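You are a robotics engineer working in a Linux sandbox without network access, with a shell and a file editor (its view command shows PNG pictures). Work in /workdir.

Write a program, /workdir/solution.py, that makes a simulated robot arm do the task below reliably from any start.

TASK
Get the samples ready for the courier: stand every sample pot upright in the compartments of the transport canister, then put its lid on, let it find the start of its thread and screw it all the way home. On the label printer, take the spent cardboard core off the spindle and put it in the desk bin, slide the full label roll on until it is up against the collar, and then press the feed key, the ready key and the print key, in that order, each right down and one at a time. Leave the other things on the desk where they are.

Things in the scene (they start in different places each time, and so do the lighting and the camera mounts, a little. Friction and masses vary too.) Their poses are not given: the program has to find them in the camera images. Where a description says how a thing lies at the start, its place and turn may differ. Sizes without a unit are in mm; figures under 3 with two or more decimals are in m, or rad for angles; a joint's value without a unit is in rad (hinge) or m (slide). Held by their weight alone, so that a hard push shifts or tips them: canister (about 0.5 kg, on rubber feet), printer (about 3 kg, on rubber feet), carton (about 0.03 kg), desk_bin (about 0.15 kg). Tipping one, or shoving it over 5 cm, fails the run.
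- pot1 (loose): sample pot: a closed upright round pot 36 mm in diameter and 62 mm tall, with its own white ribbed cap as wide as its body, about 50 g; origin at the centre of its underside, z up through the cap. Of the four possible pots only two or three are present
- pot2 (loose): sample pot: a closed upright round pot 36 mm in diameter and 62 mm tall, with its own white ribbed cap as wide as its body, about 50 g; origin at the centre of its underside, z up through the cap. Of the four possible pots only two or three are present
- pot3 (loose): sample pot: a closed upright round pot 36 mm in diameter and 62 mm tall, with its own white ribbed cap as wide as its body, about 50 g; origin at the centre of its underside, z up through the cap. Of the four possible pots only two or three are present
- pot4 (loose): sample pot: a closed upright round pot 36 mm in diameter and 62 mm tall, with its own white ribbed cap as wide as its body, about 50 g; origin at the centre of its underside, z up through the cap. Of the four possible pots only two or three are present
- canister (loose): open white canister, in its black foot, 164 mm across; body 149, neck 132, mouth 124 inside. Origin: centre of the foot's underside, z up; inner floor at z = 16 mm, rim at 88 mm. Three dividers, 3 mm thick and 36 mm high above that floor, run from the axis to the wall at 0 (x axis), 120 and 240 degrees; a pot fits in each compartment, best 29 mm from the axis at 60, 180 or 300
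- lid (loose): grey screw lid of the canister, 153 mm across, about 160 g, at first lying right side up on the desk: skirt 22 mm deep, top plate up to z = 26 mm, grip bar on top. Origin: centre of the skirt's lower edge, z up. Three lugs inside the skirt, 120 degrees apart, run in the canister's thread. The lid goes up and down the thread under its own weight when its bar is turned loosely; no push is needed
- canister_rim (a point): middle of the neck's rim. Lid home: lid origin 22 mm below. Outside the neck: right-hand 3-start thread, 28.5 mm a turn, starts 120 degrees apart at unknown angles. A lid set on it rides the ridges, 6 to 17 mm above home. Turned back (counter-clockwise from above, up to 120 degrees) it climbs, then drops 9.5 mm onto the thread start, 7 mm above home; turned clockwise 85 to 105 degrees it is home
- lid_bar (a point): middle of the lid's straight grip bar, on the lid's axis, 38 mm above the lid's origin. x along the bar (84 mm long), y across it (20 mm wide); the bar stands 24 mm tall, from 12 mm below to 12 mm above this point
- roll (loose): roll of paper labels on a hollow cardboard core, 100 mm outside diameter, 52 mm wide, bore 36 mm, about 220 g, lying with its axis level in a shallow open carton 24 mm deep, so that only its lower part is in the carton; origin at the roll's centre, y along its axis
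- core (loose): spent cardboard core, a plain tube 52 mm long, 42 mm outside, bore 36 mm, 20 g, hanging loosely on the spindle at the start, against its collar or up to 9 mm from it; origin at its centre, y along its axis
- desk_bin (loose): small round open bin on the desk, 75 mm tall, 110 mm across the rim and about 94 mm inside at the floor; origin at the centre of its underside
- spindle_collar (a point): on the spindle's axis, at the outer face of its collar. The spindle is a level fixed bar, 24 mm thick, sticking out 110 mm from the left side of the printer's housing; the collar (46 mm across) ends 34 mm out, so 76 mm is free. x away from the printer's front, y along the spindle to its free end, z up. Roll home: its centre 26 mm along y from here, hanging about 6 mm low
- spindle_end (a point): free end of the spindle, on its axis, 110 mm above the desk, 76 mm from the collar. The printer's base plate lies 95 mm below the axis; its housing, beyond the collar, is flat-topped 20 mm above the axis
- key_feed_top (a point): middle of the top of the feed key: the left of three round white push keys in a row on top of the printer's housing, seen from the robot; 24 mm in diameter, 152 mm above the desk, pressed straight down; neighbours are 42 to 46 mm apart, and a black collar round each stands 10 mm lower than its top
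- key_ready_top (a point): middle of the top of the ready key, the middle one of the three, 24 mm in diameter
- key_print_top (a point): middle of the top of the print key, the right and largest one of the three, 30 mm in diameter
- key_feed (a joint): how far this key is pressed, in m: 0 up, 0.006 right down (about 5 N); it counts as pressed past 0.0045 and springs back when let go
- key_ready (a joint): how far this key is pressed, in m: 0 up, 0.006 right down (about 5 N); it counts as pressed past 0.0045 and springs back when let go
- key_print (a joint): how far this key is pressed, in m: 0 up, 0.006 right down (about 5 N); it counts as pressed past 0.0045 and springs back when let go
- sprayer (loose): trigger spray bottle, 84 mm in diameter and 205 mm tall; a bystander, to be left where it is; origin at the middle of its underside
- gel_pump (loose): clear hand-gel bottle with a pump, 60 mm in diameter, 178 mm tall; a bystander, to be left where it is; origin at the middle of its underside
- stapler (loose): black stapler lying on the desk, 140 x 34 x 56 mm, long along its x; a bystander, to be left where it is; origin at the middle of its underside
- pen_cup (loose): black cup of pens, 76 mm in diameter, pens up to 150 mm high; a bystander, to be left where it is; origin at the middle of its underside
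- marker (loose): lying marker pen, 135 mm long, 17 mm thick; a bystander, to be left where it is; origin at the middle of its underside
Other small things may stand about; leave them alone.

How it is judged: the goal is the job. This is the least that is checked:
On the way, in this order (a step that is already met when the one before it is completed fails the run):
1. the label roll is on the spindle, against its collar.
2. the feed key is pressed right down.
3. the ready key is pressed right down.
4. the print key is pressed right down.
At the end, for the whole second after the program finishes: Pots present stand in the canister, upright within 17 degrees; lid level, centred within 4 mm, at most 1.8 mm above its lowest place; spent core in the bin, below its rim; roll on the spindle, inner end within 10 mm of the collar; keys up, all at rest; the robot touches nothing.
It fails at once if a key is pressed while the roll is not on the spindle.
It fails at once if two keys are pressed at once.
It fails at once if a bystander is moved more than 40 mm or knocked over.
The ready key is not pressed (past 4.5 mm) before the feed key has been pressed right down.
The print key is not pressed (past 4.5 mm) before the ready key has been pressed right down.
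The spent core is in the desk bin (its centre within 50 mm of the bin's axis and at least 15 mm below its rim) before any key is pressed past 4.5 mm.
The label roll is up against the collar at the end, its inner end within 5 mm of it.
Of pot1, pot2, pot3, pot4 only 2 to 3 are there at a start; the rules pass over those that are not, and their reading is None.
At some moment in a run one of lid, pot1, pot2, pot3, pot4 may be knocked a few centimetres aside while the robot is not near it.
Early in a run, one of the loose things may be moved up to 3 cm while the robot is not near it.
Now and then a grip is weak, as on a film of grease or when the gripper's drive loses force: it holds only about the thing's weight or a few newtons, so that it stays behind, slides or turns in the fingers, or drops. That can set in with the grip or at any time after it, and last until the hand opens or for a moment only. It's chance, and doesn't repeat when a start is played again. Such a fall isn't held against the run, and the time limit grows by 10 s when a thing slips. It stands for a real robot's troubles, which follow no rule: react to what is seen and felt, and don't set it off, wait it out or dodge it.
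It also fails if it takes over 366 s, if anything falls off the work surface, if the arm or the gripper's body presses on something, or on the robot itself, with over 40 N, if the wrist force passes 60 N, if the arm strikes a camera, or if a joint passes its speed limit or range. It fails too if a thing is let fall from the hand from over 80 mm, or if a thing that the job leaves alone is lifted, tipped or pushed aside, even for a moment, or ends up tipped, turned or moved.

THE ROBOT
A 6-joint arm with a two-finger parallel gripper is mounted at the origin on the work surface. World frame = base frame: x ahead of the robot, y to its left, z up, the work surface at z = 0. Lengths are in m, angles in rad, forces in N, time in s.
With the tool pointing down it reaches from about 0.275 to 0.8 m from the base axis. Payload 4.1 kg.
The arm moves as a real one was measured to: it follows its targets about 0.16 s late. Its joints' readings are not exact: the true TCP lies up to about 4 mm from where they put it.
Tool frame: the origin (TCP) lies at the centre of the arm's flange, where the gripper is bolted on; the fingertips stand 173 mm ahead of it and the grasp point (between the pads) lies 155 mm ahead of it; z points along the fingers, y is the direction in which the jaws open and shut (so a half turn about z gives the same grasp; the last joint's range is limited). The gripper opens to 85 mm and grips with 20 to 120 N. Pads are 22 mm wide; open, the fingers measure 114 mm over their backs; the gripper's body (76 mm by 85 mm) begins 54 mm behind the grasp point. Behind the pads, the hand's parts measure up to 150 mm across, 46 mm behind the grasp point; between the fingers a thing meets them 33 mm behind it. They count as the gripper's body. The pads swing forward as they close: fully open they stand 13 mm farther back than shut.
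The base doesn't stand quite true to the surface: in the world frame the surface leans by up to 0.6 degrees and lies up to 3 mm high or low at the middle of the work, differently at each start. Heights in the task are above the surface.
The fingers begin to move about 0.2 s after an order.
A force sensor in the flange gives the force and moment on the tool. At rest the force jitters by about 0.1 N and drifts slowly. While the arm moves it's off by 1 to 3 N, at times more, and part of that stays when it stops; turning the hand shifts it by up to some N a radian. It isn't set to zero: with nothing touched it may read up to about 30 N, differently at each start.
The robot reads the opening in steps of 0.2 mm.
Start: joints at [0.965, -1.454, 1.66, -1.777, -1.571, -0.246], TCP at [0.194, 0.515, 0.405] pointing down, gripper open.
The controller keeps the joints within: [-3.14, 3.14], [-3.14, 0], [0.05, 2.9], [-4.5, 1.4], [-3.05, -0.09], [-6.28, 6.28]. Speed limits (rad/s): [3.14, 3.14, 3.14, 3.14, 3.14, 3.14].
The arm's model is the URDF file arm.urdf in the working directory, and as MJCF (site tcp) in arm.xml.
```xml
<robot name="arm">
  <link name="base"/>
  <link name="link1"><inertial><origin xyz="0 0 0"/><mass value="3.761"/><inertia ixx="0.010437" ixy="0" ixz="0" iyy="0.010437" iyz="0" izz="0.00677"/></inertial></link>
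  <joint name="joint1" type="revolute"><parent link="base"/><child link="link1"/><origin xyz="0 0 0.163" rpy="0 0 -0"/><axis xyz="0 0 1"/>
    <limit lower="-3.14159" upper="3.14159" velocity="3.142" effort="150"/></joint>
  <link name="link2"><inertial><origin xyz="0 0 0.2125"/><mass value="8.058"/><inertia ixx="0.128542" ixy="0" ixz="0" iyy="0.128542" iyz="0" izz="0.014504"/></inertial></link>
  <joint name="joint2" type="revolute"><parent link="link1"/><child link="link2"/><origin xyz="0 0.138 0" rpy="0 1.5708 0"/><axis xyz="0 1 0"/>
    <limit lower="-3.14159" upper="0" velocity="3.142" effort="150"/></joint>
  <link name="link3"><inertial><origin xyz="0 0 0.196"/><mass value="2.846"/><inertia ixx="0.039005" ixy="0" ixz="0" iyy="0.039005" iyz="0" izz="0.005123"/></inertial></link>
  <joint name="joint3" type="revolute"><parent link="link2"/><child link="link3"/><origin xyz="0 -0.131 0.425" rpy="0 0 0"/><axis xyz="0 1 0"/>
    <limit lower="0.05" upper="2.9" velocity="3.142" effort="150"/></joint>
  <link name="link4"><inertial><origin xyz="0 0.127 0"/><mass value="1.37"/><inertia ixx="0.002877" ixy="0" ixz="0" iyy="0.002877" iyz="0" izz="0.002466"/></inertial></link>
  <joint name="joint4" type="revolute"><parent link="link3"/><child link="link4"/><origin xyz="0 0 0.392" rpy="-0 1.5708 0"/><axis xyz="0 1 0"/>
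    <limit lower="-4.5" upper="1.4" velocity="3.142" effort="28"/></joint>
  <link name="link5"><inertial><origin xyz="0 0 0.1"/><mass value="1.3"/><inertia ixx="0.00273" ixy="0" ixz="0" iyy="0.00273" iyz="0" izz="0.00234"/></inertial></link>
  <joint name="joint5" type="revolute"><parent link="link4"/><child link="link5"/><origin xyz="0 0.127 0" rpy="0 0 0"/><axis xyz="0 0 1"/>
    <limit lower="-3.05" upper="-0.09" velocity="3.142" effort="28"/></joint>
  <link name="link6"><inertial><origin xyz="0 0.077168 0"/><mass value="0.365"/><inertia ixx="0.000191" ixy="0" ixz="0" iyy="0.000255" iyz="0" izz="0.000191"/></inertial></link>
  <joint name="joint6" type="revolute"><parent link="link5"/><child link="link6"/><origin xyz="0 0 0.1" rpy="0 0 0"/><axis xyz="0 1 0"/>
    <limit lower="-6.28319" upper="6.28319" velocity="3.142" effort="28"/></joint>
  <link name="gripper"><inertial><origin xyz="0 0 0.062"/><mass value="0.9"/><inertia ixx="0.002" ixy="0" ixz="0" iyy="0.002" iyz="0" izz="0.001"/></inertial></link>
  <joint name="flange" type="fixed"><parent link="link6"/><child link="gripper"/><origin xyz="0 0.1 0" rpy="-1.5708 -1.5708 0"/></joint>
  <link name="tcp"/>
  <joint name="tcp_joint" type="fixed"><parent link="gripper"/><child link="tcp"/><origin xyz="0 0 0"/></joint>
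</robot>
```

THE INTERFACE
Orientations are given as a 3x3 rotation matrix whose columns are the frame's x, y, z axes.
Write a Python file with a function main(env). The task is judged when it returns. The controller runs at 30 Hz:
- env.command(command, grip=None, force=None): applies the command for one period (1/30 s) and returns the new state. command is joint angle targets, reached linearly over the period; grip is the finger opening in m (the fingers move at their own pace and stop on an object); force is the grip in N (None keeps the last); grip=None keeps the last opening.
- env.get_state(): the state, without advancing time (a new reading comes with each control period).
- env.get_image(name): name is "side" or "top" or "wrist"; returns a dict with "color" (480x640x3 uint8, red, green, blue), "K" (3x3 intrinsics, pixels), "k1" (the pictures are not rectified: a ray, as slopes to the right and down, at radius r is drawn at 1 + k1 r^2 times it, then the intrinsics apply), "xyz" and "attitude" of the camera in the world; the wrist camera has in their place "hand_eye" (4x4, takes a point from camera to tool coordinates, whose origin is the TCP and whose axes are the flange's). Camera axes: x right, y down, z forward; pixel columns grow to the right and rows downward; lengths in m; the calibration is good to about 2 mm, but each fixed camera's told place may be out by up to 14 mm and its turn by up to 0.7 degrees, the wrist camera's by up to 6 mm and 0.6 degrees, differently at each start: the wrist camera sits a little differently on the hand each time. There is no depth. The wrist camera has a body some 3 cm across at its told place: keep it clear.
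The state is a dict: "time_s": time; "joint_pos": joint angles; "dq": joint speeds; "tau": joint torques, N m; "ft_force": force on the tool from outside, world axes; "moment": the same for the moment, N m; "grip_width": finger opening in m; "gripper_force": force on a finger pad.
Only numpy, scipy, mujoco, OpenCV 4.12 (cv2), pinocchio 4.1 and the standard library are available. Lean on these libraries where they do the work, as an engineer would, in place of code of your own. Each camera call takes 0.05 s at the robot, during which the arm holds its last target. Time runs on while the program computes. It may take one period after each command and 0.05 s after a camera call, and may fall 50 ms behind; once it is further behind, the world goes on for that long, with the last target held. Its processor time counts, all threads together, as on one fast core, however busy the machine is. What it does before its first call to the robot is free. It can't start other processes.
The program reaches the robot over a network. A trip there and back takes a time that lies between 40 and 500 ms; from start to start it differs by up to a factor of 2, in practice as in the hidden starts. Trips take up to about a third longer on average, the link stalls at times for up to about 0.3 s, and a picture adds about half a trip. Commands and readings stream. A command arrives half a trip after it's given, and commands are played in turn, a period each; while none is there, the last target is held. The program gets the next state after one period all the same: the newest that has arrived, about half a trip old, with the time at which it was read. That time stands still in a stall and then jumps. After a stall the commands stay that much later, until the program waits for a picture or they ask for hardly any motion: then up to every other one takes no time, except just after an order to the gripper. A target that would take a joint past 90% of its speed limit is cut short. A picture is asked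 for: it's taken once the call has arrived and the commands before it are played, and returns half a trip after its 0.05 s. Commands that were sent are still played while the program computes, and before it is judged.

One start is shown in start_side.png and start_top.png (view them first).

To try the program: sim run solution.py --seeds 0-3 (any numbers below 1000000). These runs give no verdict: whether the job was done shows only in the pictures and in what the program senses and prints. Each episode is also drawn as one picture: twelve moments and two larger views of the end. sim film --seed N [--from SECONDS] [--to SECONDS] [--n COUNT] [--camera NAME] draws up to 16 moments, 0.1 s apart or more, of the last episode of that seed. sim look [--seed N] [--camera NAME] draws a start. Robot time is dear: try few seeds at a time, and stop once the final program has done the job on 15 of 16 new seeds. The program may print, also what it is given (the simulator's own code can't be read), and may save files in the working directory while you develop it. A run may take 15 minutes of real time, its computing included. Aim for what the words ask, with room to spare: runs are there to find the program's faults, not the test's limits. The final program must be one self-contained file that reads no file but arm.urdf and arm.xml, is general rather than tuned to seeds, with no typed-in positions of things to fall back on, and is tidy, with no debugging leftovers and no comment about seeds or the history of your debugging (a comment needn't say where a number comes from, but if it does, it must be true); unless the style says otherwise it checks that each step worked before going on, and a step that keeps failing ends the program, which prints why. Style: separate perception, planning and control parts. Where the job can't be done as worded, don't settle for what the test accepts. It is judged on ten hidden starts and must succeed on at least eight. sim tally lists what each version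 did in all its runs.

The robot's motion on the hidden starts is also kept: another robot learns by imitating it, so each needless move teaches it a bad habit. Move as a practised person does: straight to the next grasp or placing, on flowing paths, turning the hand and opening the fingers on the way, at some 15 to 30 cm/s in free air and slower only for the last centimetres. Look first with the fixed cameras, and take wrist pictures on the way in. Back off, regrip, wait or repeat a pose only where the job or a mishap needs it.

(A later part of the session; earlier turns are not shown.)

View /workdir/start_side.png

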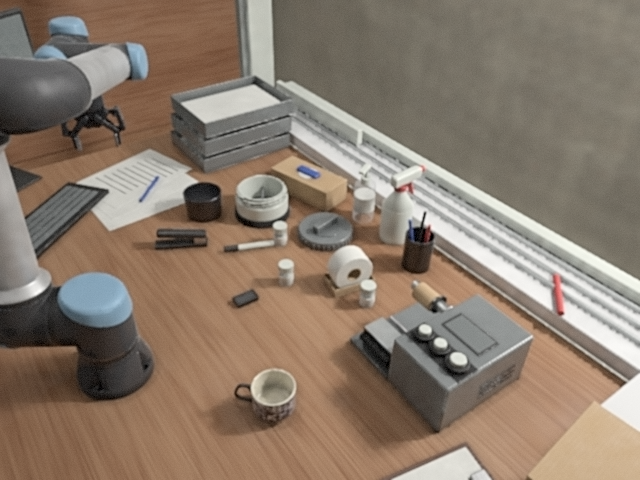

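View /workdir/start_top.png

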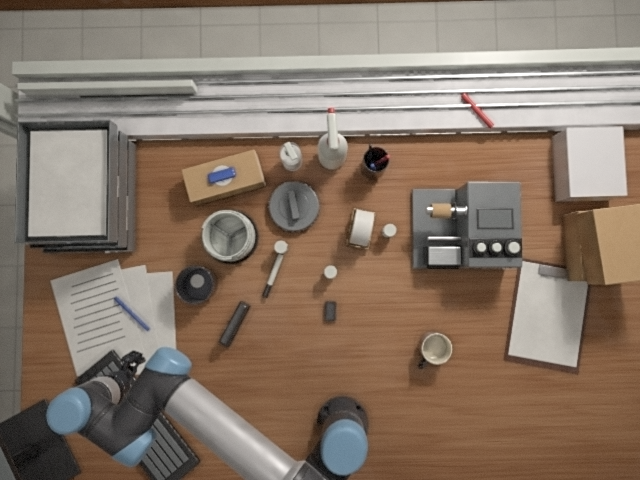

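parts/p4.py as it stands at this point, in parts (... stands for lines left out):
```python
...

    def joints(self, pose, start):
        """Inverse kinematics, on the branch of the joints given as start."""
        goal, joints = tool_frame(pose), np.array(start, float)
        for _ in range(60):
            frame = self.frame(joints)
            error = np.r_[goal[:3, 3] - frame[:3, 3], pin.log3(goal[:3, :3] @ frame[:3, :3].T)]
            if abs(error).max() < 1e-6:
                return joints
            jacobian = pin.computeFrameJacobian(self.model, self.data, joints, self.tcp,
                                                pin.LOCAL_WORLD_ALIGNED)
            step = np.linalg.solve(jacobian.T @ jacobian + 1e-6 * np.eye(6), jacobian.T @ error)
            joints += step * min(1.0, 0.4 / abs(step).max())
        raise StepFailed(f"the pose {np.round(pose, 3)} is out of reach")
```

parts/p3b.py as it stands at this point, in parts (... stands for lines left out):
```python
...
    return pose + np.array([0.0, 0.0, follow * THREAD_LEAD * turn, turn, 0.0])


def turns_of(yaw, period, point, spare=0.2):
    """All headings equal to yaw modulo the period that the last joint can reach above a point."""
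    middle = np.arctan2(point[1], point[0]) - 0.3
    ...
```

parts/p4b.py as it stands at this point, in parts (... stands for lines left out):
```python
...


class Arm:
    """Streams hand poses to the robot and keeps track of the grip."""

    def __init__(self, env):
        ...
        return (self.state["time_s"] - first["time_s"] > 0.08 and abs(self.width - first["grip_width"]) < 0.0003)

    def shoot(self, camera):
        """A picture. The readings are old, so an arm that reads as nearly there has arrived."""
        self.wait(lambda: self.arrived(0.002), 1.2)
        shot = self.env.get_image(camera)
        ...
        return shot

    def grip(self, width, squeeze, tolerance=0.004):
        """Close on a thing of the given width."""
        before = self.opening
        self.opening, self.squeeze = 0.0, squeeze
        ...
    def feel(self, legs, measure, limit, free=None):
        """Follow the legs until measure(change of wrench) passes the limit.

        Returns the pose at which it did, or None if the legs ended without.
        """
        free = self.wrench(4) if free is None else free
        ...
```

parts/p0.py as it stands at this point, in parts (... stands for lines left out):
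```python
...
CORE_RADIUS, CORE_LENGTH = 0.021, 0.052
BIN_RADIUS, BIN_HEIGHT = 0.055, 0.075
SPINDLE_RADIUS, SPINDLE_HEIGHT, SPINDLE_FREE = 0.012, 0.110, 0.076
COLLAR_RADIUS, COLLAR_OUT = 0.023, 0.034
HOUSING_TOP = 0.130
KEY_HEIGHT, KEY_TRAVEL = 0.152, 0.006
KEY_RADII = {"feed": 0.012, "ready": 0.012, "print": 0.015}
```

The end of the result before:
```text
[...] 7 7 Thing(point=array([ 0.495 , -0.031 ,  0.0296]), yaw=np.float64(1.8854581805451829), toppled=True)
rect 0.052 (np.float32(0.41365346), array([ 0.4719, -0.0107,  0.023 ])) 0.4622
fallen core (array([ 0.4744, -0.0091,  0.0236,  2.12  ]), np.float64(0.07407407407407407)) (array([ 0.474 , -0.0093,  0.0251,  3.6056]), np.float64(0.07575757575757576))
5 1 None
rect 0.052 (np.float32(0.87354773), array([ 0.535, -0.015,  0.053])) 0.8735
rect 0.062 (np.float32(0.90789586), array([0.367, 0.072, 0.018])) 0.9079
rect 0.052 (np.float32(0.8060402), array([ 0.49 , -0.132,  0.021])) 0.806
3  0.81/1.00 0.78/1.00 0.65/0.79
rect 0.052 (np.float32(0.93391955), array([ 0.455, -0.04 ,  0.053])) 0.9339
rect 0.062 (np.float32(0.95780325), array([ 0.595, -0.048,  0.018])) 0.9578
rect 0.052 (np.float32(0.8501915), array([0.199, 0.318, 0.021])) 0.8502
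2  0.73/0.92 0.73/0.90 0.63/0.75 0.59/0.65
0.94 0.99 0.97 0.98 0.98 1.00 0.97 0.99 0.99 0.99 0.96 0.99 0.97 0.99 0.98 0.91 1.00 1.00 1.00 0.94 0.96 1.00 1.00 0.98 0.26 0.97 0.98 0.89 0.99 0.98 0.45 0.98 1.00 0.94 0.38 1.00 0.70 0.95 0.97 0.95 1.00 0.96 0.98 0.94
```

```bash
cd /workdir; python - <<'E'
s=open('parts/p1c.py').read()
a=s.index("    bands = [found"); b=s.index("    log('lying pot'")
s=s[:a]+'''    axis = heading(found[3])
    arc = circle(found[:3], POT_RADIUS, axis)
    arc = arc[arc[:, 2] > found[2] + 0.6 * POT_RADIUS]
    ahead, behind = (np.median(picture.sample(picture.project(arc + band[:, None, None] * axis), picture.grey))
                     for band in (np.linspace(0.005, 0.012, 8), -np.linspace(0.005, 0.012, 8)))
'''+s[b:]
s=s.replace("2 * CORE_RADIUS, 0.3, avoid","2 * CORE_RADIUS, 0.4, avoid").replace("toppled=True) if share > 0.4","toppled=True) if share > 0.5").replace("2 * CORE_RADIUS, 0.15, avoid","2 * CORE_RADIUS, 0.25, avoid")
s=s.replace("    return Thing(rim if share > 0.4 else peak[1])","    return Thing(rim if share > 0.4 else peak[1])")
open('parts/p1c.py','w').write(s)

s=open('parts/p4.py').read()
s=s.replace('''start."""
        goal, joints''','''start; None if out of reach."""
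        goal, joints''').replace('''        raise StepFailed(f"the pose {np.round(pose, 3)} is out of reach")
''','''        return None
''').replace('''                return joints
''','''                inside = (joints > self.model.lowerPositionLimit + 0.03) & (joints < self.model.upperPositionLimit - 0.03)
                return joints if inside.all() else None
''')
open('parts/p4.py','w').write(s)
s=open('parts/p3b.py').read()
s=s.replace('''def turns_of(''','''def comfortable(pose):
    """Whether a tilted hand leaves the wrist neither cramped against the base nor stretched."""
    wrist = tool_frame(pose) @ [0.0, 0.0, -0.1, 1.0]
    return REACH[0] < np.hypot(*wrist[:2]) < REACH[1] - 0.07 and np.hypot(*pose[:2]) > REACH[0]


def turns_of(''')
open('parts/p3b.py','w').write(s)
E
cat > parts/p4b.py <<'E'
class Slipped(Exception):
    """The fingers have lost, or are about to lose, what they held."""


class Arm:
    """Streams hand poses to the robot and keeps track of the grip."""

    def __init__(self, env):
        self.env = env
        self.kinematics = Kinematics()
        self.state = env.get_state()
        self.recent = deque([self.state] * 20, maxlen=20)
        self.joints = np.array(self.state["joint_pos"], float)
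        self.pose = self.kinematics.pose(self.joints)
        self.opening, self.squeeze = FULL_OPENING, 20.0
        self.held_width = self.gripped_at = self.last_held_at = None

    @property
    def width(self):
        return self.state["grip_width"]

    @property
    def pad_force(self):
        return self.state["gripper_force"]

    def measured_pose(self):
        return self.kinematics.pose(self.state["joint_pos"], self.pose[3])

    def wrench(self, count=2, ago=0):
        """Force and moment on the tool, averaged over a few readings that ended some periods ago."""
        return np.mean([np.r_[self.recent[-1 - i]["ft_force"], self.recent[-1 - i]["moment"]]
                        for i in range(ago, ago + count)], axis=0)

    def arrived(self, within=0.002):
        return np.linalg.norm((self.measured_pose() - self.pose) * [1, 1, 1, 0.15, 0.15]) < within

    def lost_grip(self):
        """The fingers have shut on nothing, or gone slack before the thing is off its support."""
        if self.held_width is None:
            return False
        just_begun = np.linalg.norm((self.pose - self.gripped_at)[:3]) < 0.02
        return self.width < self.held_width - 0.006 or (just_begun and self.pad_force < 0.3 * self.squeeze)

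    def step(self, pose=None):
        if pose is not None:
            joints = self.kinematics.joints(pose, self.joints)
            if joints is None:
                raise StepFailed(f"the hand pose {np.round(pose, 3)} is out of reach")
            self.joints, self.pose = joints, pose
        self.state = self.env.command(self.joints, grip=self.opening, force=self.squeeze)
        self.recent.append(self.state)
        if self.held_width is not None and not self.lost_grip():
            self.last_held_at = self.measured_pose()

    def move(self, legs, until=None):
        """Follow the legs, but break off and return True as soon as until() is true."""
        path = timed_path(self.pose, legs)
        for i, pose in enumerate(path):
            self.step(pose)
            if self.lost_grip():
                self._give_up_grip(path[i:])
            if until is not None and until():
                return True
        return False

    def _give_up_grip(self, path):
        """Part the fingers and brake along what is left of the path."""
        self.opening, self.held_width = self.held_width + 0.008, None
        for progress in np.cumsum(np.linspace(1, 0, 8)[1:]):
            self.step(np.array([np.interp(progress, np.arange(len(path)), column) for column in path.T]))
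        raise Slipped

    def wait(self, until, longest):
        """Hold the pose until a condition is met; False if it was not met in time."""
        for _ in range(round(longest / PERIOD)):
            if until():
                return True
            self.step()
        return False

    def check_grip(self):
        if self.lost_grip():
            self._give_up_grip(self.pose[None])

    def shoot(self, camera):
        """A picture. The readings are old, so an arm that reads as nearly there has arrived."""
        self.wait(self.arrived, 1.5)
        shot = self.env.get_image(camera)
        self.state = self.env.get_state()
        self.recent.extend([self.state] * self.recent.maxlen)
        self.check_grip()
        return shot

    def grip(self, width, squeeze, tolerance):
        """Close on a thing of the given width."""
        def shut():
            earlier = self.recent[-5]
            return (self.width < before - 0.003 and self.state["time_s"] - earlier["time_s"] > 0.08
                    and abs(self.width - earlier["grip_width"]) < 0.0003)

        before = self.opening
        self.opening, self.squeeze = 0.0, squeeze
        self.wait(shut, 3.0)
        log('grip',self.width,self.state['gripper_force'],self.state['time_s'])  #DEV
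        if abs(self.width - width) > tolerance:
            self.release(before)
            return False
        self.held_width, self.gripped_at, self.last_held_at = self.width, self.pose, self.pose
        return True

    def release(self, opening):
        self.opening, self.held_width = opening, None
        self.wait(lambda: abs(self.width - opening) < 0.0015, 2.0)

    def feel(self, legs, direction, limit, free):
        """Follow the legs until the force along a direction is over its free value by the limit.

        Returns the measured pose at which it was, or None if the legs ended without.
        """
        def touching():
            return (self.wrench() - free)[:3] @ direction > limit

        if not self.move(legs, touching):
            self.wait(lambda: touching() or self.arrived(0.0003), 1.2)
        return self.measured_pose() if touching() else None


E
cat > parts/p5.py <<'E'
# ======================================================================================
# The job
# ======================================================================================

ATTEMPTS = 6
NO_LOAD = np.empty((0, 3))


class Retry(Exception):
    """A step did not work this time, and is worth another go."""


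class Worker:
    """What all steps share: the arm, the scene, and the moves that join looking and reaching."""

    def __init__(self, env):
        self.arm = Arm(env)
        self.aside = self.arm.pose
        self.first_shot = self.arm.shoot("wrist")
        self.scene = Scene(Picture.from_fixed_camera(self.arm.shoot("top")))
        self.camera = None
        self.carried, self.load = None, NO_LOAD

    def attempt(self, description, step, *arguments):
        for _ in range(ATTEMPTS):
            try:
                return step(*arguments)
            except Slipped:
                reason = "the grip gave way"
                self.carried.point = np.r_[self.arm.last_held_at[:2], self.carried.point[2]]
                self.carried, self.load = None, NO_LOAD
                log('SLIP',self.arm.last_held_at,self.arm.last_held_at-self.arm.gripped_at,self.arm.state['time_s'])  #DEV
            except Retry as trouble:
                reason = str(trouble)
            print(f"{description}: {reason}.")
        raise StepFailed(f"{description.lower()} keeps failing: {reason}")

    def body(self):
        return np.r_[hand_points(max(self.arm.opening, self.arm.width)), self.load]

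    def obstacles(self, *without):
        return Obstacles(self.scene, (self.carried, *without))

    def look(self):
        shot = self.arm.shoot("wrist")
        if self.camera is None:
            self.camera = WristCamera([self.first_shot, shot], self.arm.width)
        log('look',len(REC['pics']),self.arm.state['time_s'],self.arm.pose); REC['pics'].append((shot,tool_frame(self.arm.pose)@self.camera.hand_eye,self.arm.pose,self.arm.width))  #DEV
        return self.camera.picture(shot, tool_frame(self.arm.pose), self.arm.width)

    def survey(self):
        """Move the arm out of the top camera's way and look over the whole desk."""
        yaw = self.arm.pose[3]
        self.travel(hand_pose(self.aside[:3], nearest_turn(yaw, 10 * DEG, self.aside, yaw)))
        return self.scene.resurvey(self.arm.shoot("top"))

    def travel(self, goal, first=(), opening=None, gently=False):
        """Go over everything to the goal; the fingers are set once the hand is up and clear."""
        start = first[-1].pose if first else self.arm.pose
        body = self.body() if opening is None else np.r_[self.body(), hand_points(opening)]
        legs = self.obstacles().route(body, start, goal)

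        def set_fingers():
            if opening is not None and self.arm.pose[2] > legs[0].pose[2] - 0.025:
                self.arm.opening = opening

        self.arm.move([*first, *(slowed(legs) if gently else legs)], set_fingers)
        if opening is not None:
            self.arm.release(opening)

    def approach(self, pose, height, opening=None, back=0.03, first=()):
        """Travel to where the wrist camera has the pose in view, and take a picture."""
        obstacles = self.obstacles()
        body = self.body() if opening is None else hand_points(opening)
        lookout = shifted(pose, -back * heading(pose[3]))
        lookout[2] = max(height, obstacles.safe_height(body, lookout), obstacles.safe_height(body, pose))
        self.travel(lookout, first, opening)
        return self.look()

    def descend(self, pose):
        """From a lookout, across to above the pose and straight down."""
        self.arm.move(slowed(self.obstacles().route(self.body(), self.arm.pose, pose, ceiling=self.arm.pose[2])))

    def take(self, thing, width, squeeze, shape, tolerance=0.004):
        """Grip a thing, which from then on moves with the hand."""
        if not self.arm.grip(width, squeeze, tolerance):
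            raise Retry("the fingers missed")
        self.carried, self.load = thing, in_tool(shape, self.arm.pose)

    def let_go(self, opening):
        self.arm.release(opening)
        self.carried, self.load = None, NO_LOAD


class Step:
    """A part of the job."""

    def __init__(self, worker):
        self.worker, self.arm, self.scene, self.desk = worker, worker.arm, worker.scene, worker.scene.desk

    def search(self, thing, name, find):
        """Look from above for a thing that is not where it was expected, then start the step again."""
        found = find(self.worker.survey())
        if found is None:
            raise StepFailed(f"the {name} is not to be seen in a place and pose from which the hand could take it")
        thing.point, thing.yaw, thing.toppled = found.point, found.yaw, found.toppled
        raise Retry(f"the {name} was not where it was expected")

    def at_rest(self, seen, measure):
        """Watch a fallen thing until it has stopped rolling; None if it rolls out of view."""
        for _ in range(10):
            before, seen = seen, seen and measure(self.worker.look())
            if seen is None or apart(seen.point, before.point) < 0.001:
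                break
        return seen

    def sight_canister(self, picture, empty=False):
        """Measure the canister. Its dividers' heading is taken only while no pot hides them."""
        canister = self.scene.canister
        seen = measure_canister(picture, self.desk.above(canister.point, CANISTER_RIM))
        if seen is None:
            if not self.worker.camera.sightings:
                raise StepFailed("the canister's rim cannot be made out")
            return
        seen.yaw = canister.yaw + (wrap(seen.yaw - canister.yaw, 120 * DEG) if empty else 0.0)
        seen.point = self.worker.camera.refine(seen.point, tool_frame(self.arm.pose))
        self.scene.update(canister, seen)
        self.desk.note(seen.point, CANISTER_RIM, 0.001)


class PackPots(Step):
    SLOT_RADIUS = 0.0305
    GRASP_HEIGHT = 0.057
    OPENING, PARTING, SQUEEZE = 0.054, 0.043, 25

    def __init__(self, worker):
        super().__init__(worker)
        self.filled = set()

    def run(self):
        while self.scene.pots:
            pot = min(self.scene.pots, key=lambda pot: apart(pot.point, self.arm.pose))
            self.worker.attempt("Packing a pot", self.pack, pot)
            self.scene.pots.remove(pot)
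        self.worker.attempt("Checking the pots", self.check)

    def angle(self, slot):
        return self.scene.canister.yaw + (60 + 120 * slot) * DEG

    def slot_pose(self, slot, yaw_near):
        """The jaws lie across the compartment, with the camera over the canister's middle."""
        point = self.desk.above(self.scene.canister.point + self.SLOT_RADIUS * heading(self.angle(slot)),
                                CANISTER_FLOOR + self.GRASP_HEIGHT)
        return hand_pose(point, nearest_turn(self.angle(slot) + np.pi, 2 * np.pi, point, yaw_near))

    def next_slot(self, yaw):
        return min({0, 1, 2} - self.filled, key=lambda slot: abs(self.slot_pose(slot, yaw)[3] - yaw))

    def grasp_pose(self, pot, reluctance=1.0):
        """A grasp with room around it that shares out the turn to the compartment."""
        def effort(pose):
            onward = self.slot_pose(self.next_slot(pose[3]), pose[3])[3] - pose[3]
            return reluctance * (pose[3] - now) ** 2 + onward ** 2 / reluctance

        now, point = self.arm.pose[3], self.desk.above(pot.point, self.GRASP_HEIGHT)
        poses = [hand_pose(point, yaw) for yaw in turns_of(now, 10 * DEG, point) if abs(yaw - now) < 4.8]
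        pose = self.worker.obstacles(pot).best_pose(hand_points(self.OPENING), poses, effort)  #DEV
        log('clear',self.worker.obstacles(pot).clearance(hand_points(.054),pose)); return pose  #DEV
        return self.worker.obstacles(pot).best_pose(hand_points(self.OPENING), poses, effort)

    def standing(self):
        """The compartments in which a pot is seen to stand."""
        picture = self.worker.approach(hand_pose(self.scene.canister.point, self.arm.pose[3]), 0.17)
        self.sight_canister(picture)
        return {slot for slot in range(3) if pot_in_compartment(picture, self.scene.canister.point, self.angle(slot))}

    def check(self):
        if not self.filled <= self.standing():
            raise Retry("a pot is not seen to stand upright in its compartment")

    def locate(self, pot):
        scene = self.scene
        others = [other for other in scene.pots if other is not pot]
        picture = self.worker.approach(self.grasp_pose(pot), 0.18, self.OPENING if self.worker.camera else None)
        scene.glance(picture, [scene.canister, scene.lid, scene.bin, *others])
        taken = [(other.point, 0.02) for other in others] + [(scene.canister.point, FOOT_RADIUS),
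                                                             (scene.bin.point, BIN_RADIUS), (scene.keys.point, 0.08)]

        def lying(picture):
            return measure_lying_pot(picture, self.desk.above(pot.point, POT_RADIUS), taken)

        seen = measure_pot(picture, self.desk.above(pot.point, POT_HEIGHT), taken) or self.at_rest(lying(picture), lying)
        if seen is None:
            self.search(pot, "sample pot", lambda survey: next(iter(survey.pots(taken)), None) or survey.lying_pot(taken))
        scene.update(pot, seen)

    def stand_up(self, pot):
        """Take a lying pot with the hand leaning over its cap, swing it upright and set it down."""
        arm, worker, lean = self.arm, self.worker, 45 * DEG
        obstacles, body = worker.obstacles(pot), hand_points(self.OPENING)
        point = self.desk.above(pot.point + 0.012 * heading(pot.yaw), POT_RADIUS + 0.006)
        spots = [self.desk.above(point + [x, y, 0.0], POT_HEIGHT / 2 + 0.012 + 0.003)
                 for x, y in np.mgrid[-0.16:0.17:0.04, -0.16:0.17:0.04].reshape(2, -1).T]
        plans = []
        for yaw, pitch in ((pot.yaw + np.pi, lean), (pot.yaw, -lean)):
            for share in (1.0, 0.7, 0.4):
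                grasp = hand_pose(point, nearest_turn(yaw, 2 * np.pi, point, arm.pose[3], 0.8), share * pitch)
                if comfortable(grasp):
                    plans.append((min(obstacles.clearance(body, grasp), 0.012) + 0.004 * share
                                  - 0.0005 * abs(grasp[3] - arm.pose[3]), grasp, grasp[4] - 2 * pitch))
        room, grasp, upright = max(plans, key=lambda plan: plan[0], default=(-1.0, None, None))
        if room < 0:
            raise StepFailed("a pot has fallen where the hand cannot stand it up")
        worker.travel(grasp, opening=self.OPENING, gently=True)
        worker.take(pot, 2 * POT_RADIUS, 40, lying_pot_shape(pot.point, pot.yaw)[::4])
        places = [hand_pose(spot, yaw, upright) for spot in spots
                  for yaw in turns_of(grasp[3], 30 * DEG, spot, 0.8) if abs(yaw - grasp[3]) < 2.2]
        place = obstacles.best_pose(np.r_[body, worker.load], filter(comfortable, places),
                                    lambda pose: 10 * apart(pose, point) + abs(pose[3] - grasp[3]))
        log('STAND',room,grasp,place,obstacles.clearance(np.r_[body, worker.load],place))  #DEV
        worker.travel(place, gently=True)
        cap = self.desk.above(placed(worker.load, place).mean(0), POT_HEIGHT)
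        worker.let_go(self.OPENING)
        pot.point, pot.toppled = cap, False

    def pack(self, pot):
        arm, worker = self.arm, self.worker
        if apart(pot.point, self.scene.canister.point) < FOOT_RADIUS:
            standing = self.standing()
            if standing > self.filled:
                self.filled = standing
                return
        self.locate(pot)
        if pot.toppled:
            self.stand_up(pot)
            raise Retry("it had to be stood up first")
        self.desk.note(pot.point, POT_HEIGHT, 0.003)
        arm.opening = self.OPENING
        grasp = self.grasp_pose(pot, reluctance=4.0)
        worker.descend(grasp)
        worker.take(pot, 2 * POT_RADIUS, self.SQUEEZE, standing_pot_shape(pot.point)[::4])

        slot = self.next_slot(arm.pose[3])
        picture = worker.approach(self.slot_pose(slot, arm.pose[3]), 0.18, back=0.0)
        cap = arm.pose[:3] + (self.desk.height(grasp) + POT_HEIGHT - grasp[2]) * UP
        cap = cap + credible_slide(measure_held_pot(picture, cap, arm.pose[3]), cap, arm.pose[3])
        picture.hide(standing_pot_shape(cap))
        self.sight_canister(picture, empty=not self.filled)
        off_plan = cap - arm.pose[:3] - (POT_HEIGHT - self.GRASP_HEIGHT) * UP
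        worker.descend(shifted(self.slot_pose(slot, arm.pose[3]), 0.0015 * UP - off_plan))
        worker.let_go(self.PARTING)
        self.filled.add(slot)


class CloseCanister(Step):
    OPENING, LOOSE, SQUEEZE = 0.044, 0.024, 40
    ABOVE_PLATE = 0.006 + tip_reach(BAR_WIDTH)
    HOVER = 0.038
    SLACK = 11 * DEG  # how far the loose fingers turn, either way, before they move the bar
    SPARE_TURN = 3.0

    def run(self):
        self.worker.attempt("Putting the lid on", self.put_on)
        self.worker.attempt("Screwing the lid home", self.screw)

    @property
    def home(self):
        """The middle of the lid's top plate when the lid is home."""
        return self.scene.canister.point + (LID_HOME + LID_PLATE - CANISTER_RIM) * UP

    def screwing_yaw(self, yaw):
        """The nearest heading that leaves the last joint room to turn the lid both ways."""
        return nearest_turn(yaw, 10 * DEG, self.home, yaw, self.SPARE_TURN)

    def grasp_pose(self):
        def effort(pose):
            return abs(pose[3] - self.arm.pose[3]) + abs(self.screwing_yaw(pose[3]) - pose[3])

        lid = self.scene.lid
        poses = [hand_pose(lid.point + self.ABOVE_PLATE * UP, yaw) for yaw in turns_of(lid.yaw, np.pi, lid.point)]
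        return self.worker.obstacles(lid).best_pose(hand_points(self.OPENING), poses, effort)

    def plate_below_fingers(self):
        expected = self.arm.pose[:3] - (self.ABOVE_PLATE + 0.004) * UP
        plate, share = fit_lid(self.worker.look(), expected, [0.003, 0.003, 0.01], (24, 12, 8, 6))
        log('plate: to hand',(plate-expected)*1e3-4*UP,'to home',(plate-self.home)*1e3,share)  #DEV
        return plate if share > 0.3 else None

    def locate(self):
        """Find the lid on the desk or, if it was dropped there, on top of the canister."""
        lid, canister = self.scene.lid, self.scene.canister
        on_canister = apart(lid.point, canister.point) < NECK_RADIUS
        avoid = [] if on_canister else [(canister.point, 0.1)]
        lid.point = self.desk.above(lid.point, LID_PLATE + on_canister * (LID_HOME + THREAD_CREST))
        picture = self.worker.approach(self.grasp_pose(), lid.point[2] + 0.155, self.OPENING)
        seen = measure_lid(picture, lid.point, avoid)
        if seen is None:
            self.search(lid, "lid", lambda survey: survey.lid([(canister.point, 0.1)]))
        if abs(seen.point[2] - self.desk.height(seen.point) - LID_PLATE) < 0.008:
            self.desk.note(seen.point, LID_PLATE, 0.002)
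            seen.point = self.desk.above(seen.point, LID_PLATE)
        self.scene.update(lid, seen)

    def put_on(self):
        arm, worker, lid = self.arm, self.worker, self.scene.lid
        self.locate()
        worker.descend(self.grasp_pose())
        skirt = lid.point - LID_PLATE * UP
        worker.take(lid, BAR_WIDTH, self.SQUEEZE,
                    np.r_[circle(skirt, LID_RADIUS, count=36), circle(skirt, LID_RADIUS / 2, count=12)])

        plate = self.home + self.HOVER * UP
        hover = hand_pose(plate + self.ABOVE_PLATE * UP, self.screwing_yaw(arm.pose[3]))
        worker.travel(hover)
        slide = credible_slide(self.plate_below_fingers(), plate, hover[3])
        seat = shifted(hover, (THREAD_CREST - self.HOVER) * UP - slide)
        arm.move([Leg(at_height(seat, hover[2] - 0.004), NEAR_SPEED, 0.004), Leg(seat, 0.035)])
        worker.let_go(self.LOOSE)
        lid.point = self.home

    def find_thread(self, height):
        """Turn back until the lid is felt to drop; returns the hand's heading then, or None.

        The hand starts to climb a little later than the lid does, so the bar bears up on the
        pads until the lugs run off the ridges.
        """
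        arm = self.arm
        free, borne = arm.wrench(), 0.0

        def dropped():
            nonlocal borne
            force = (arm.wrench() - free)[2]
            borne = max(borne, force)
            return borne > 3.5 and force < min(1.5, borne - 3.0)

        ready = hand_pose(self.home + (height + self.ABOVE_PLATE) * UP, arm.pose[3] + self.SLACK / 2)
        bearing = screwed(ready, 1.5 * self.SLACK, 0.0)
        end = screwed(bearing, np.clip((THREAD_CREST + 0.004 - height) / THREAD_LEAD, 30 * DEG, 125 * DEG), 0.98)
        if not arm.move([Leg(ready, NEAR_SPEED, 0.003, 0.6), Leg(bearing, turn_rate=0.9), Leg(end, turn_rate=0.9)], dropped):
            arm.wait(lambda: dropped() or arm.arrived(), 1.0)
        log('thread',dropped(),borne,'turn',(arm.measured_pose()[3]-ready[3])/DEG,'h',height,'implied h',THREAD_CREST-(arm.measured_pose()[3]-ready[3]-10*DEG)*THREAD_LEAD,arm.state['time_s'])  #DEV
        return arm.measured_pose()[3] if dropped() else None

    def tighten(self, earliest, latest):
        """Turn clockwise until the torque steps up, given the headings between which the thread starts.

        The hand sinks more slowly than the lid, so that it never bears down on it.
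        """
        arm = self.arm

        def tight():
            return (arm.measured_pose()[3] < earliest - 4 * self.SLACK and arm.pad_force > 3.5
                    and (arm.wrench(3) - arm.wrench(5, ago=12))[5] > 0.11)

        engaged = shifted(screwed(arm.pose, -1.3 * self.SLACK, 0.0), -0.006 * UP)
        nearly = screwed(engaged, earliest - 2 * self.SLACK - 90 * DEG - engaged[3], 0.7)
        beyond = screwed(nearly, latest - 2 * self.SLACK - 135 * DEG - nearly[3], 0.0)
        return arm.move([Leg(screwed(arm.pose, 3 * DEG, 1.0), blend=0.001, turn_rate=0.9),
                         Leg(engaged, blend=0.005, turn_rate=0.7), Leg(nearly, blend=0.01, turn_rate=1.0),
                         Leg(beyond, turn_rate=0.35)], tight) or arm.wait(tight, 0.7)

    def screw(self):
        arm = self.arm
        arm.release(self.LOOSE)
        plate = self.plate_below_fingers()
        if plate is None:
            raise StepFailed("the lid cannot be made out on the canister")
        begun = arm.pose[3]
        drop = self.find_thread(plate[2] - self.home[2])
        earliest, latest = (arm.pose[3], begun) if drop is None else (drop, drop)
        tight = self.tighten(earliest, latest)
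        turned = earliest - arm.measured_pose()[3] - 2 * self.SLACK
        log('stop',tight,turned/DEG,arm.state['time_s'])  #DEV
        self.worker.let_go(self.OPENING)
        plate = self.plate_below_fingers()
        if not tight or turned < 80 * DEG:
            raise Retry("it jammed early" if tight else "it did not come tight")
        if plate is not None and (plate[2] - self.home[2] > 0.005 or apart(plate, self.home) > 0.006):
            raise Retry("it does not sit right down")


class DiscardCore(Step):
    HANG = SPINDLE_HEIGHT - BORE_RADIUS + SPINDLE_RADIUS
    OPENING, SQUEEZE = 0.062, 25
    RELEASE_HEIGHT = 0.06

    def run(self):
        self.worker.attempt("Binning the spent core", self.discard)

    def grasp_pose(self):
        """Across the hanging core, with the camera over the printer's housing."""
        point = self.desk.above(self.scene.core.point, self.HANG + 0.004)
        return hand_pose(point, nearest_turn(self.scene.printer.yaw + np.pi, 2 * np.pi, point, self.arm.pose[3]))

    def take_off_spindle(self):
        """Grip the hanging core; returns the legs that draw it off, or None if it hangs there no more."""
        arm, worker, scene, core = self.arm, self.worker, self.scene, self.scene.core
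        picture = worker.approach(self.grasp_pose(), 0.21, self.OPENING, back=0.04)
        near, yaw = self.desk.above(core.point, self.HANG), scene.printer.yaw
        if scene.collar is None:
            seen = measure_hanging_core(picture, near, square_yaw(picture, near - 0.04 * heading(yaw), 0.10, yaw))
            if seen is None:
                raise Retry("the core cannot be made out on the spindle")
            self.desk.note(seen.point, self.HANG, 0.002)
            scene.update(scene.printer, seen)
            scene.collar = measure_collar(picture, seen)
        else:
            seen = measure_hanging_core(picture, near, yaw)
            if seen is None or not scene.by_spindle(seen.point, 0.005):
                return None
        scene.update(core, seen)
        worker.descend(self.grasp_pose())
        worker.take(core, 2 * CORE_RADIUS, self.SQUEEZE, core_shape(core.point, core.yaw)[::4])
        axis = heading(core.yaw)
        lifted = shifted(arm.pose, 0.005 * UP + 0.004 * axis)
        stroke = SPINDLE_FREE + CORE_LENGTH / 2 + 0.009 - (core.point - scene.collar.point) @ axis
        return [Leg(lifted, NEAR_SPEED, 0.003), Leg(shifted(lifted, stroke * axis), 0.15, 0.010)]

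    def pick_up(self):
        """Grip a core that has fallen."""
        arm, worker, scene, core = self.arm, self.worker, self.scene, self.scene.core
        avoid = [(scene.roll.point, 0.045)]

        def fallen(picture):
            return measure_fallen_core(picture, self.desk.above(core.point, CORE_RADIUS + 0.004), avoid)

        picture = worker.approach(hand_pose(core.point, arm.pose[3]), 0.20, 0.066)
        seen = self.at_rest(fallen(picture), fallen)
        if seen is None:
            self.search(core, "spent core", lambda survey: survey.fallen_core(avoid))
        scene.update(core, seen)
        base = PRINTER_BASE if scene.on_printer(core.point) else 0.0
        point = self.desk.above(core.point, base + CORE_RADIUS + 0.004)
        obstacles, body = worker.obstacles(), hand_points(0.066)
        grasp = obstacles.best_pose(body, [hand_pose(point, yaw) for yaw in turns_of(core.yaw, np.pi / 2, point)],
                                    lambda pose: abs(pose[3] - arm.pose[3]) + 12 * abs(np.sin(pose[3] - core.yaw)))
        log('PICK core',grasp,obstacles.clearance(body, grasp))  #DEV
        if obstacles.clearance(body, grasp) < -0.004:
            raise StepFailed("the spent core has fallen where the hand cannot reach it")
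        worker.descend(grasp)
        worker.take(core, CORE_RADIUS + CORE_LENGTH / 2, self.SQUEEZE, core_shape(core.point, core.yaw)[::4], 0.009)
        return []

    def discard(self):
        arm, worker, scene, core = self.arm, self.worker, self.scene, self.scene.core
        if apart(core.point, scene.bin.point) < BIN_RADIUS + 0.03:
            if core_in_bin(self.sight_bin(arm.pose[3]), scene.bin.point):
                return
        first = self.take_off_spindle() if scene.collar is None or scene.by_spindle(core.point, 0.045) else None
        if first is None:
            first = self.pick_up()
        onward = nearest_turn(scene.collar.yaw + np.pi / 2, 2 * np.pi, scene.roll.point, arm.pose[3])
        self.sight_bin((arm.pose[3] + onward) / 2, first)
        worker.descend(hand_pose(self.desk.above(scene.bin.point, self.RELEASE_HEIGHT), arm.pose[3]))
        worker.let_go(arm.held_width + 0.008)
        core.point = self.desk.above(scene.bin.point, CORE_RADIUS)
        if not core_in_bin(worker.look(), scene.bin.point):
            raise Retry("it is not seen in the bin")

    def sight_bin(self, yaw, first=()):
        bin_ = self.scene.bin
        picture = self.worker.approach(hand_pose(bin_.point, yaw), 0.18, back=0.02, first=first)
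        if len(self.worker.load):
            picture.hide(placed(self.worker.load, self.arm.pose))
        seen = measure_bin(picture, self.desk.above(bin_.point, BIN_HEIGHT))
        if seen is None:
            raise StepFailed("the bin cannot be made out")
        self.scene.update(bin_, seen)
        return picture


class LoadRoll(Step):
    OPENING, PARTING, SQUEEZE = 0.074, 0.062, 60
    HOLD = COLLAR_RADIUS + 0.009 + tip_reach(ROLL_WIDTH)  # above the axis, so the fingertips clear the collar
    IN_CARTON = ROLL_RADIUS + 0.002
    HANG = SPINDLE_HEIGHT - BORE_RADIUS + SPINDLE_RADIUS

    def run(self):
        """Returns the picture that shows the roll home; the keys are in it too."""
        return self.worker.attempt("Loading the label roll", self.load)

    def grasp_pose(self, height):
        """Across the roll's faces, above the bore, with the camera towards the robot."""
        roll, collar = self.scene.roll, self.scene.collar
        point = self.desk.above(roll.point, height + self.HOLD)
        yaw = collar.yaw + np.pi / 2 + wrap(roll.yaw - collar.yaw, np.pi)
        return hand_pose(point, nearest_turn(yaw, 2 * np.pi, point, self.arm.pose[3]))

    def home_pose(self):
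        collar = self.scene.collar
        point = self.desk.above(collar.point + ROLL_WIDTH / 2 * heading(collar.yaw), SPINDLE_HEIGHT + self.HOLD)
        return hand_pose(point, nearest_turn(collar.yaw + np.pi / 2, 2 * np.pi, point, self.arm.pose[3]))

    def hanging_roll(self, picture):
        """The roll, if it is seen to hang on the spindle."""
        collar = self.scene.collar
        return measure_hanging_roll(picture, Thing(self.desk.above(collar.point, self.HANG), collar.yaw))

    def take_hanging(self):
        """Grip a roll that was left part of the way on; False if it is not on the spindle."""
        roll = self.scene.roll
        seen = self.hanging_roll(self.worker.approach(self.grasp_pose(self.HANG), 0.25, self.PARTING))
        if seen is not None:
            self.scene.update(roll, seen)
            self.worker.descend(self.grasp_pose(self.HANG))
            self.worker.take(roll, ROLL_WIDTH, self.SQUEEZE, roll_shape(roll.point, roll.yaw)[::2])
        return seen is not None

    def bring_to_spindle(self):
        """Fetch the roll and hold it before the spindle's end; returns how far it has slid in the fingers."""
        arm, worker, scene, roll = self.arm, self.worker, self.scene, self.scene.roll
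        picture = worker.approach(self.grasp_pose(self.IN_CARTON), 0.21, self.OPENING)
        height = ROLL_RADIUS + PRINTER_BASE if scene.on_printer(roll.point) else self.IN_CARTON
        seen = measure_roll(picture, self.desk.above(roll.point, height))
        if seen is None:
            self.search(roll, "label roll", lambda survey: survey.roll([(scene.canister.point, 0.09)]))
        scene.update(roll, seen)
        log('desk',self.desk.height(roll.point))  #DEV
        measured = roll.point[2] - self.desk.height(roll.point)
        worker.descend(self.grasp_pose(measured if measured > height + 0.006 else height))
        worker.take(roll, ROLL_WIDTH, self.SQUEEZE, roll_shape(roll.point, roll.yaw)[::2])

        worker.travel(shifted(self.home_pose(), (SPINDLE_FREE + 0.008) * heading(scene.collar.yaw)))
        held = Thing(arm.pose[:3] - self.HOLD * UP, scene.collar.yaw)
        return credible_slide(measure_held_roll(worker.look(), held), held.point, arm.pose[3])

    def push_home(self, home):
        """Slide the roll along the spindle until the collar is felt, then let it down."""
        arm, axis = self.arm, heading(self.scene.collar.yaw)
        out = (arm.pose - home)[:3] @ axis
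        start = shifted(home, out * axis)
        legs = [Leg(start, 0.03, 0.002), Leg(shifted(home, min(out, SPINDLE_FREE - 0.008) * axis), 0.025),
                Leg(shifted(home, min(out, 0.004) * axis), NEAR_SPEED), Leg(shifted(home, -0.006 * axis), 0.007)]
        stop = arm.feel(legs, axis, 5.5, arm.wrench())
        short = 0.0 if stop is None else (stop - home)[:3] @ axis
        log('roll stop',None if stop is None else short)  #DEV
        if short > SPINDLE_FREE - ROLL_WIDTH / 2 - 0.008:
            arm.move([Leg(start, NEAR_SPEED)])
            arm.wait(arm.arrived, 1.5)
            return False
        arm.move([Leg(shifted(home, (short + 0.0005) * axis - 0.003 * UP), 0.03)])
        self.worker.let_go(self.PARTING)
        self.scene.roll.point, self.scene.roll.yaw = self.desk.above(arm.pose, self.HANG), self.scene.collar.yaw
        return True

    def load(self):
        scene = self.scene
        home = self.home_pose()
        if not (scene.by_spindle(scene.roll.point, 0.0) and self.take_hanging()):
            slide = self.bring_to_spindle()
            home = shifted(self.home_pose(), -slide)
        across = heading(home[3])
        if not any(self.push_home(shifted(home, 0.005 * nudge)) for nudge in (0 * UP, UP, -UP, across, -across)):
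            raise StepFailed("the roll does not go onto the spindle")

        between = hand_pose(0.6 * scene.keys.point + 0.4 * scene.roll.point, home[3])
        picture = self.worker.approach(between, 0.25, 0.0, back=0.04)
        seen = self.hanging_roll(picture)
        if seen is None:
            raise Retry("it is not seen on the spindle")
        log('roll gap',(seen.point - scene.collar.point) @ heading(scene.collar.yaw)-.026)  #DEV
        if (seen.point - scene.collar.point) @ heading(scene.collar.yaw) > ROLL_WIDTH / 2 + 0.004:
            raise Retry("it is not up against the collar")
        return picture


class PressKeys(Step):
    HARD_STOP = 8.5  # N, well over the key's spring

    def __init__(self, worker):
        super().__init__(worker)
        self.free = self.arm.wrench()
        self.bottom = None

    def run(self, picture):
        keys = measure_keys(picture, self.desk.above(self.scene.keys.point, KEY_HEIGHT), self.scene.collar.yaw)
        if keys is None:
            raise StepFailed("the keys cannot be made out")
        for name, key in zip(KEY_RADII, keys):
            self.press(name, key)
        self.arm.move([Leg(shifted(self.arm.pose, 0.05 * UP))])
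        self.arm.wait(self.arm.arrived, 1.5)

    def press(self, name, key):
        """Press with shut fingers until the key's hard stop is felt; the first key shows how deep that is."""
        arm = self.arm
        bottom = hand_pose(key + (tip_reach(0.0) - KEY_TRAVEL) * UP, arm.pose[3])
        over = shifted(bottom, 0.022 * UP)
        legs = [Leg(at_height(arm.pose, max(arm.pose[2], over[2])), blend=0.01), Leg(over, blend=0.01)]
        creep = Leg(shifted(bottom, -0.007 * UP), 0.0035)
        if self.bottom is None:
            legs += [Leg(shifted(bottom, 0.003 * UP), NEAR_SPEED), creep]
        else:
            legs += [Leg(at_height(bottom, self.bottom + 0.002), NEAR_SPEED), Leg(at_height(bottom, self.bottom - 0.001), 0.02)]
        for _ in range(ATTEMPTS):
            stop = arm.feel(legs, UP, self.HARD_STOP, self.free, lambda pose: apart(pose, key) < 0.004)
            log('key',None if stop is None else stop[2]-bottom[2],arm.state['time_s'])  #DEV
            if stop is not None and abs(stop[2] - bottom[2]) < 0.007:
                self.bottom = stop[2]
                return
            if creep in legs or stop is not None:
                break
            legs = [creep]
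        raise StepFailed(f"the {name} key's stop was not felt where it should be")


def main(env):
    try:
        worker = Worker(env)
        PackPots(worker).run()
        CloseCanister(worker).run()
        DiscardCore(worker).run()
        picture = LoadRoll(worker).run()
        PressKeys(worker).run(picture)
    except StepFailed as failure:
        print(f"Stopped: {failure}.")
    else:
        print("Done: samples packed, printer reloaded, keys pressed.")
E
python - <<'E'
s=open('/workdir/parts/p5.py').read()
a=s.index("        for _ in range(ATTEMPTS):\n            stop = arm.feel"); b=s.index("def main(")
s=s[:a]+'''
        def feel(legs):
            return arm.feel(legs, UP, self.HARD_STOP, self.free, lambda pose: apart(pose, key) < 0.004)

        stop = feel(legs)
        if stop is None:
            stop = feel([creep])
        log('key',None if stop is None else stop[2]-bottom[2],arm.state['time_s'])  #DEV
        if stop is None or stop[2] > bottom[2] + 0.007:
            raise StepFailed(f"the {name} key's stop was not felt where it should be")
        self.bottom = stop[2]


'''+s[b:]
open('/workdir/parts/p5.py','w').write(s)
s=open('/workdir/parts/p4b.py').read()
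s=s.replace("def feel(self, legs, direction, limit, free):","def feel(self, legs, direction, limit, free, where=lambda pose: True):").replace("@ direction > limit\n","@ direction > limit and where(self.measured_pose())\n").replace("        Returns the measured pose at which it was, or","        Only poses that `where` accepts count. Returns the measured pose at the touch, or").replace("or None if the legs ended without.","or None.")
open('/workdir/parts/p4b.py','w').write(s)
s=open('/workdir/parts/p0.py').read()
s=s.replace("HOUSING_TOP = 0.130","PRINTER_BASE, HOUSING_TOP = 0.015, 0.130").replace("COLLAR_RADIUS, COLLAR_OUT = 0.023, 0.034","COLLAR_RADIUS = 0.023")
open('/workdir/parts/p0.py','w').write(s)
s=open('/workdir/parts/p1c.py').read()
s=s.replace('''def lying_pot_shape''','''def standing_pot_shape(cap):
    return cylinder(cap - POT_HEIGHT / 2 * UP, POT_RADIUS + 0.001, POT_HEIGHT)


def lying_pot_shape''')
s=s.replace('''def fit_lid(''','''def credible_slide(seen, expected, yaw):
    """How far a held thing has slid along the pads. A small reading may be noise and is halved."""
    if seen is None:
        return np.zeros(3)
    slide = ((seen - expected) @ heading(yaw)) * heading(yaw) + (seen - expected)[2] * UP
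    return slide if np.linalg.norm(slide) > 0.005 else slide / 2


def fit_lid(''')
a=s.index("def fit_roll"); b=s.index("def measure_roll")
s=s[:a]+'''def fit_roll(picture, guesses, spread):
    """The best fit of the roll's outline from several guesses, or None."""
    blue = picture.color[..., 2].copy()
    fits = [fit_outline(picture, blue, lambda p: [roll_shape(p[:3], p[3])], [*roll.point, roll.yaw], spread,
                        (12, 6, 3, 3), keep=lambda p: p[:, 2] > roll.point[2] - 0.015) for roll in guesses]
    found, share = max(fits, key=lambda fit: fit[1])
    log('roll',found,found[:3]-guesses[0].point,share)  #DEV
    return Thing(found[:3], found[3]) if share > 0.42 else None


def measure_held_roll(picture, roll):
    """The centre of the roll between the fingers, given where it was when gripped."""
    seen = fit_roll(picture, [Thing(roll.point - slid * UP, roll.yaw) for slid in (0.0, 0.007, 0.014)],
                    [0.005, 0.005, 0.005, 0.02])
    return None if seen is None else seen.point


def measure_hanging_roll(picture, collar):
    """The roll somewhere along the spindle, given the collar at the height of a hanging roll's axis."""
    blue, best = picture.color[..., 2].copy(), []
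    for out in np.arange(ROLL_WIDTH / 2, SPINDLE_FREE + 0.002, 0.002):
        shape = roll_shape(collar.point + out * heading(collar.yaw), collar.yaw)
        weights, normals = outline_samples(picture, [shape])
        pairs = picture.sample(picture.project(weights @ shape)[:, None] + [[-3], [3]] * normals[:, None], blue)
        best.append((np.clip(pairs[:, 0] - pairs[:, 1], -10, 30).mean(), out))
    centre = collar.point + max(best)[1] * heading(collar.yaw)
    seen = fit_roll(picture, [Thing(centre, collar.yaw)], [0.004, 0.004, 0.004, 0.03])
    return seen if seen is not None and np.linalg.norm(seen.point - centre) < 0.01 else None


'''+s[b:]
s=s.replace("return fit_roll(picture, roll, [0.01, 0.01, 0.004, 0.2])","return fit_roll(picture, [roll], [0.01, 0.01, 0.006, 0.2])")
s=s.replace("fit_lid(picture, peak[1], [0.005, 0.005, 0.004])","fit_lid(picture, peak[1], [0.005, 0.005, 0.008])")
open('/workdir/parts/p1c.py','w').write(s)
s=open('/workdir/parts/p2.py').read()
a=s.index("def printer_outline"); b=s.index("class Scene")
s=s[:a]+'''def printer_outline(core, along=(-0.215, 0.075), depth=(-0.16, 0.075)):
    """Corners of the printer or a part of it, measured from where the core first hung."""
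    return np.array([core.point + along[i] * heading(core.yaw) + depth[j] * heading(core.yaw - np.pi / 2)
                     for i, j in ((0, 0), (0, 1), (1, 1), (1, 0))])


'''+s[b:]
s=s.replace("printer_outline(self.printer, forth=-0.06), KEY_HEIGHT","printer_outline(self.printer, (-0.215, -0.06)), KEY_HEIGHT").replace("printer_outline(self.printer, forth=0.04), 0.08","printer_outline(self.printer, (-0.06, 0.04), (-0.16, -0.07)), 0.08")
s=s.replace('''    def resurvey(''','''    def by_spindle(self, point, beyond):
        """Whether a point is, seen from above, on the spindle or at most so far beyond its end."""
        way = point - self.collar.point
        return (abs(way @ heading(self.collar.yaw + np.pi / 2)) < 0.012
                and 0 < way @ heading(self.collar.yaw) < SPINDLE_FREE + beyond)

    def on_printer(self, point):
        outline = np.float32(printer_outline(self.printer)[:, :2])
        return cv2.pointPolygonTest(outline, (float(point[0]), float(point[1])), False) > 0

    def resurvey(''')
open('/workdir/parts/p2.py','w').write(s)
E
cd dev; python - <<'E'
from common import *
k=Kinematics()
d=pickle.load(open('../data/g0.pkl','rb')); c=np.array([.6255,-.2835,0]); a=heading(91.8*DEG); b=heading(1.8*DEG)
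for i,pts in ((14,[((230,121),.02),((410,104),.135),((636,103),.135)]),(12,[((428,222),.075),((502,217),.075),((401,220),.06),((476,238),.02),((565,85),.135)]),(13,[((368,83),.135)])):
    n,im,s=d['log'][i]; p=Picture(im,k.frame(s['joint_pos'])@d['he'])
    for u,z in pts: w=p.on_plane(u,z)-c; print(i,u,'%.0f %.0f'%(w@a*1e3,w@b*1e3))
E
cd ..; time python dev/run.py 5-12
```

```text
14 (230, 121) 65 79
14 (410, 104) -65 80
14 (636, 103) -208 82
12 (428, 222) 30 -94
12 (502, 217) 27 -154
12 (401, 220) 31 -76
12 (476, 238) 59 -158
12 (565, 85) -65 -157
13 (368, 83) -214 -155
seed 5: ran (73.05 s, 1.29 s of it while the program computed)
   {'wrist_N': 23.45, 'joint_speed': 0.51}
      Done: samples packed, printer reloaded, keys pressed.
seed 6: ran (93.89 s, 1.75 s of it while the program computed)
   {'wrist_N': 17.29, 'joint_speed': 0.48}
      Loading the label roll: it is not seen on the spindle.
      Loading the label roll: it is not seen on the spindle.
      Loading the label roll: it is not seen on the spindle.
      Loading the label roll: it is not seen on the spindle.
      Loading the label roll: it is not seen on the spindle.
      Loading the label roll: it is not seen on the spindle.
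      Stopped: loading the label roll keeps failing: it is not seen on the spindle.
seed 7: ran (93.35 s, 1.52 s of it while the program computed)
   {'wrist_N': 26.9, 'joint_speed': 0.54}
      Loading the label roll: it is not seen on the spindle.
      Loading the label roll: it is not up against the collar.
      Done: samples packed, printer reloaded, keys pressed.
seed 8: ran (65.82 s, 1.3 s of it while the program computed)
   {'wrist_N': 21.4, 'joint_speed': 0.63}
      Done: samples packed, printer reloaded, keys pressed.
seed 9: ran (93.14 s, 1.77 s of it while the program computed)
   {'wrist_N': 28.27, 'joint_speed': 0.66}
      SLIP [0.4104 0.1815 0.058  1.5601 0.0001] [0.0001 0.     0.0001 0.     0.0001] 7.0083
      Packing a pot: the grip gave way.
      SLIP [ 0.4494 -0.0386  0.1004 -3.2856 -0.0007] [ 0.0002 -0.0001  0.0002 -0.     -0.0007] 72.9917
      Loading the label roll: the grip gave way.
      Done: samples packed, printer reloaded, keys pressed.
seed 10: ran (88.46 s, 1.64 s of it while the program computed)
   {'wrist_N': 23.5, 'joint_speed': 0.61}
      SLIP [0.4027 0.1305 0.0587 1.5601 0.    ] [ 0.0001 -0.      0.0001  0.      0.    ] 6.7333
      Packing a pot: the grip gave way.
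      SLIP [ 0.7222  0.0681  0.0607  2.6529 -0.0002] [ 0.0001 -0.      0.0001 -0.     -0.0002] 19.95
      Packing a pot: the grip gave way.
      Done: samples packed, printer reloaded, keys pressed.
seed 11: ran (86.82 s, 1.53 s of it while the program computed)
   {'wrist_N': 21.31, 'joint_speed': 0.58}
      SLIP [ 0.6812 -0.1921  0.0569 -1.9722  0.    ] [ 0.0001 -0.      0.0002  0.      0.    ] 23.5667
      Packing a pot: the grip gave way.
      SLIP [ 0.595  -0.2855  0.1091 -1.5882  0.0001] [-0.     -0.      0.0001 -0.      0.0001] 56.175
      Binning the spent core: the grip gave way.
      Done: samples packed, printer reloaded, keys pressed.
seed 12: ran (104.0 s, 1.92 s of it while the program computed)
   {'wrist_N': 43.33, 'joint_speed': 0.49}
      Checking the pots: a pot is not seen to stand upright in its compartment.
      Checking the pots: a pot is not seen to stand upright in its compartment.
      Checking the pots: a pot is not seen to stand upright in its compartment.
      Screwing the lid home: it did not come tight.
      Screwing the lid home: it jammed early.
      Screwing the lid home: it does not sit right down.
      Screwing the lid home: it does not sit right down.
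      Screwing the lid home: it jammed early.
      Screwing the lid home: it does not sit right down.
      Stopped: screwing the lid home keeps failing: it does not sit right down.
seed 5 drawn, picture: /workdir/pics/film_33_5.png
seed 6 drawn, picture: /workdir/pics/film_33_6.png
seed 7 drawn, picture: /workdir/pics/film_33_7.png
seed 8 drawn, picture: /workdir/pics/film_33_8.png
seed 9 drawn, picture: /workdir/pics/film_33_9.png
seed 10 drawn, picture: /workdir/pics/film_33_10.png
seed 11 drawn, picture: /workdir/pics/film_33_11.png
seed 12 drawn, picture: /workdir/pics/film_33_12.png
8 run

real	9m12.949s
user	0m0.090s
sys	0m0.037s
```

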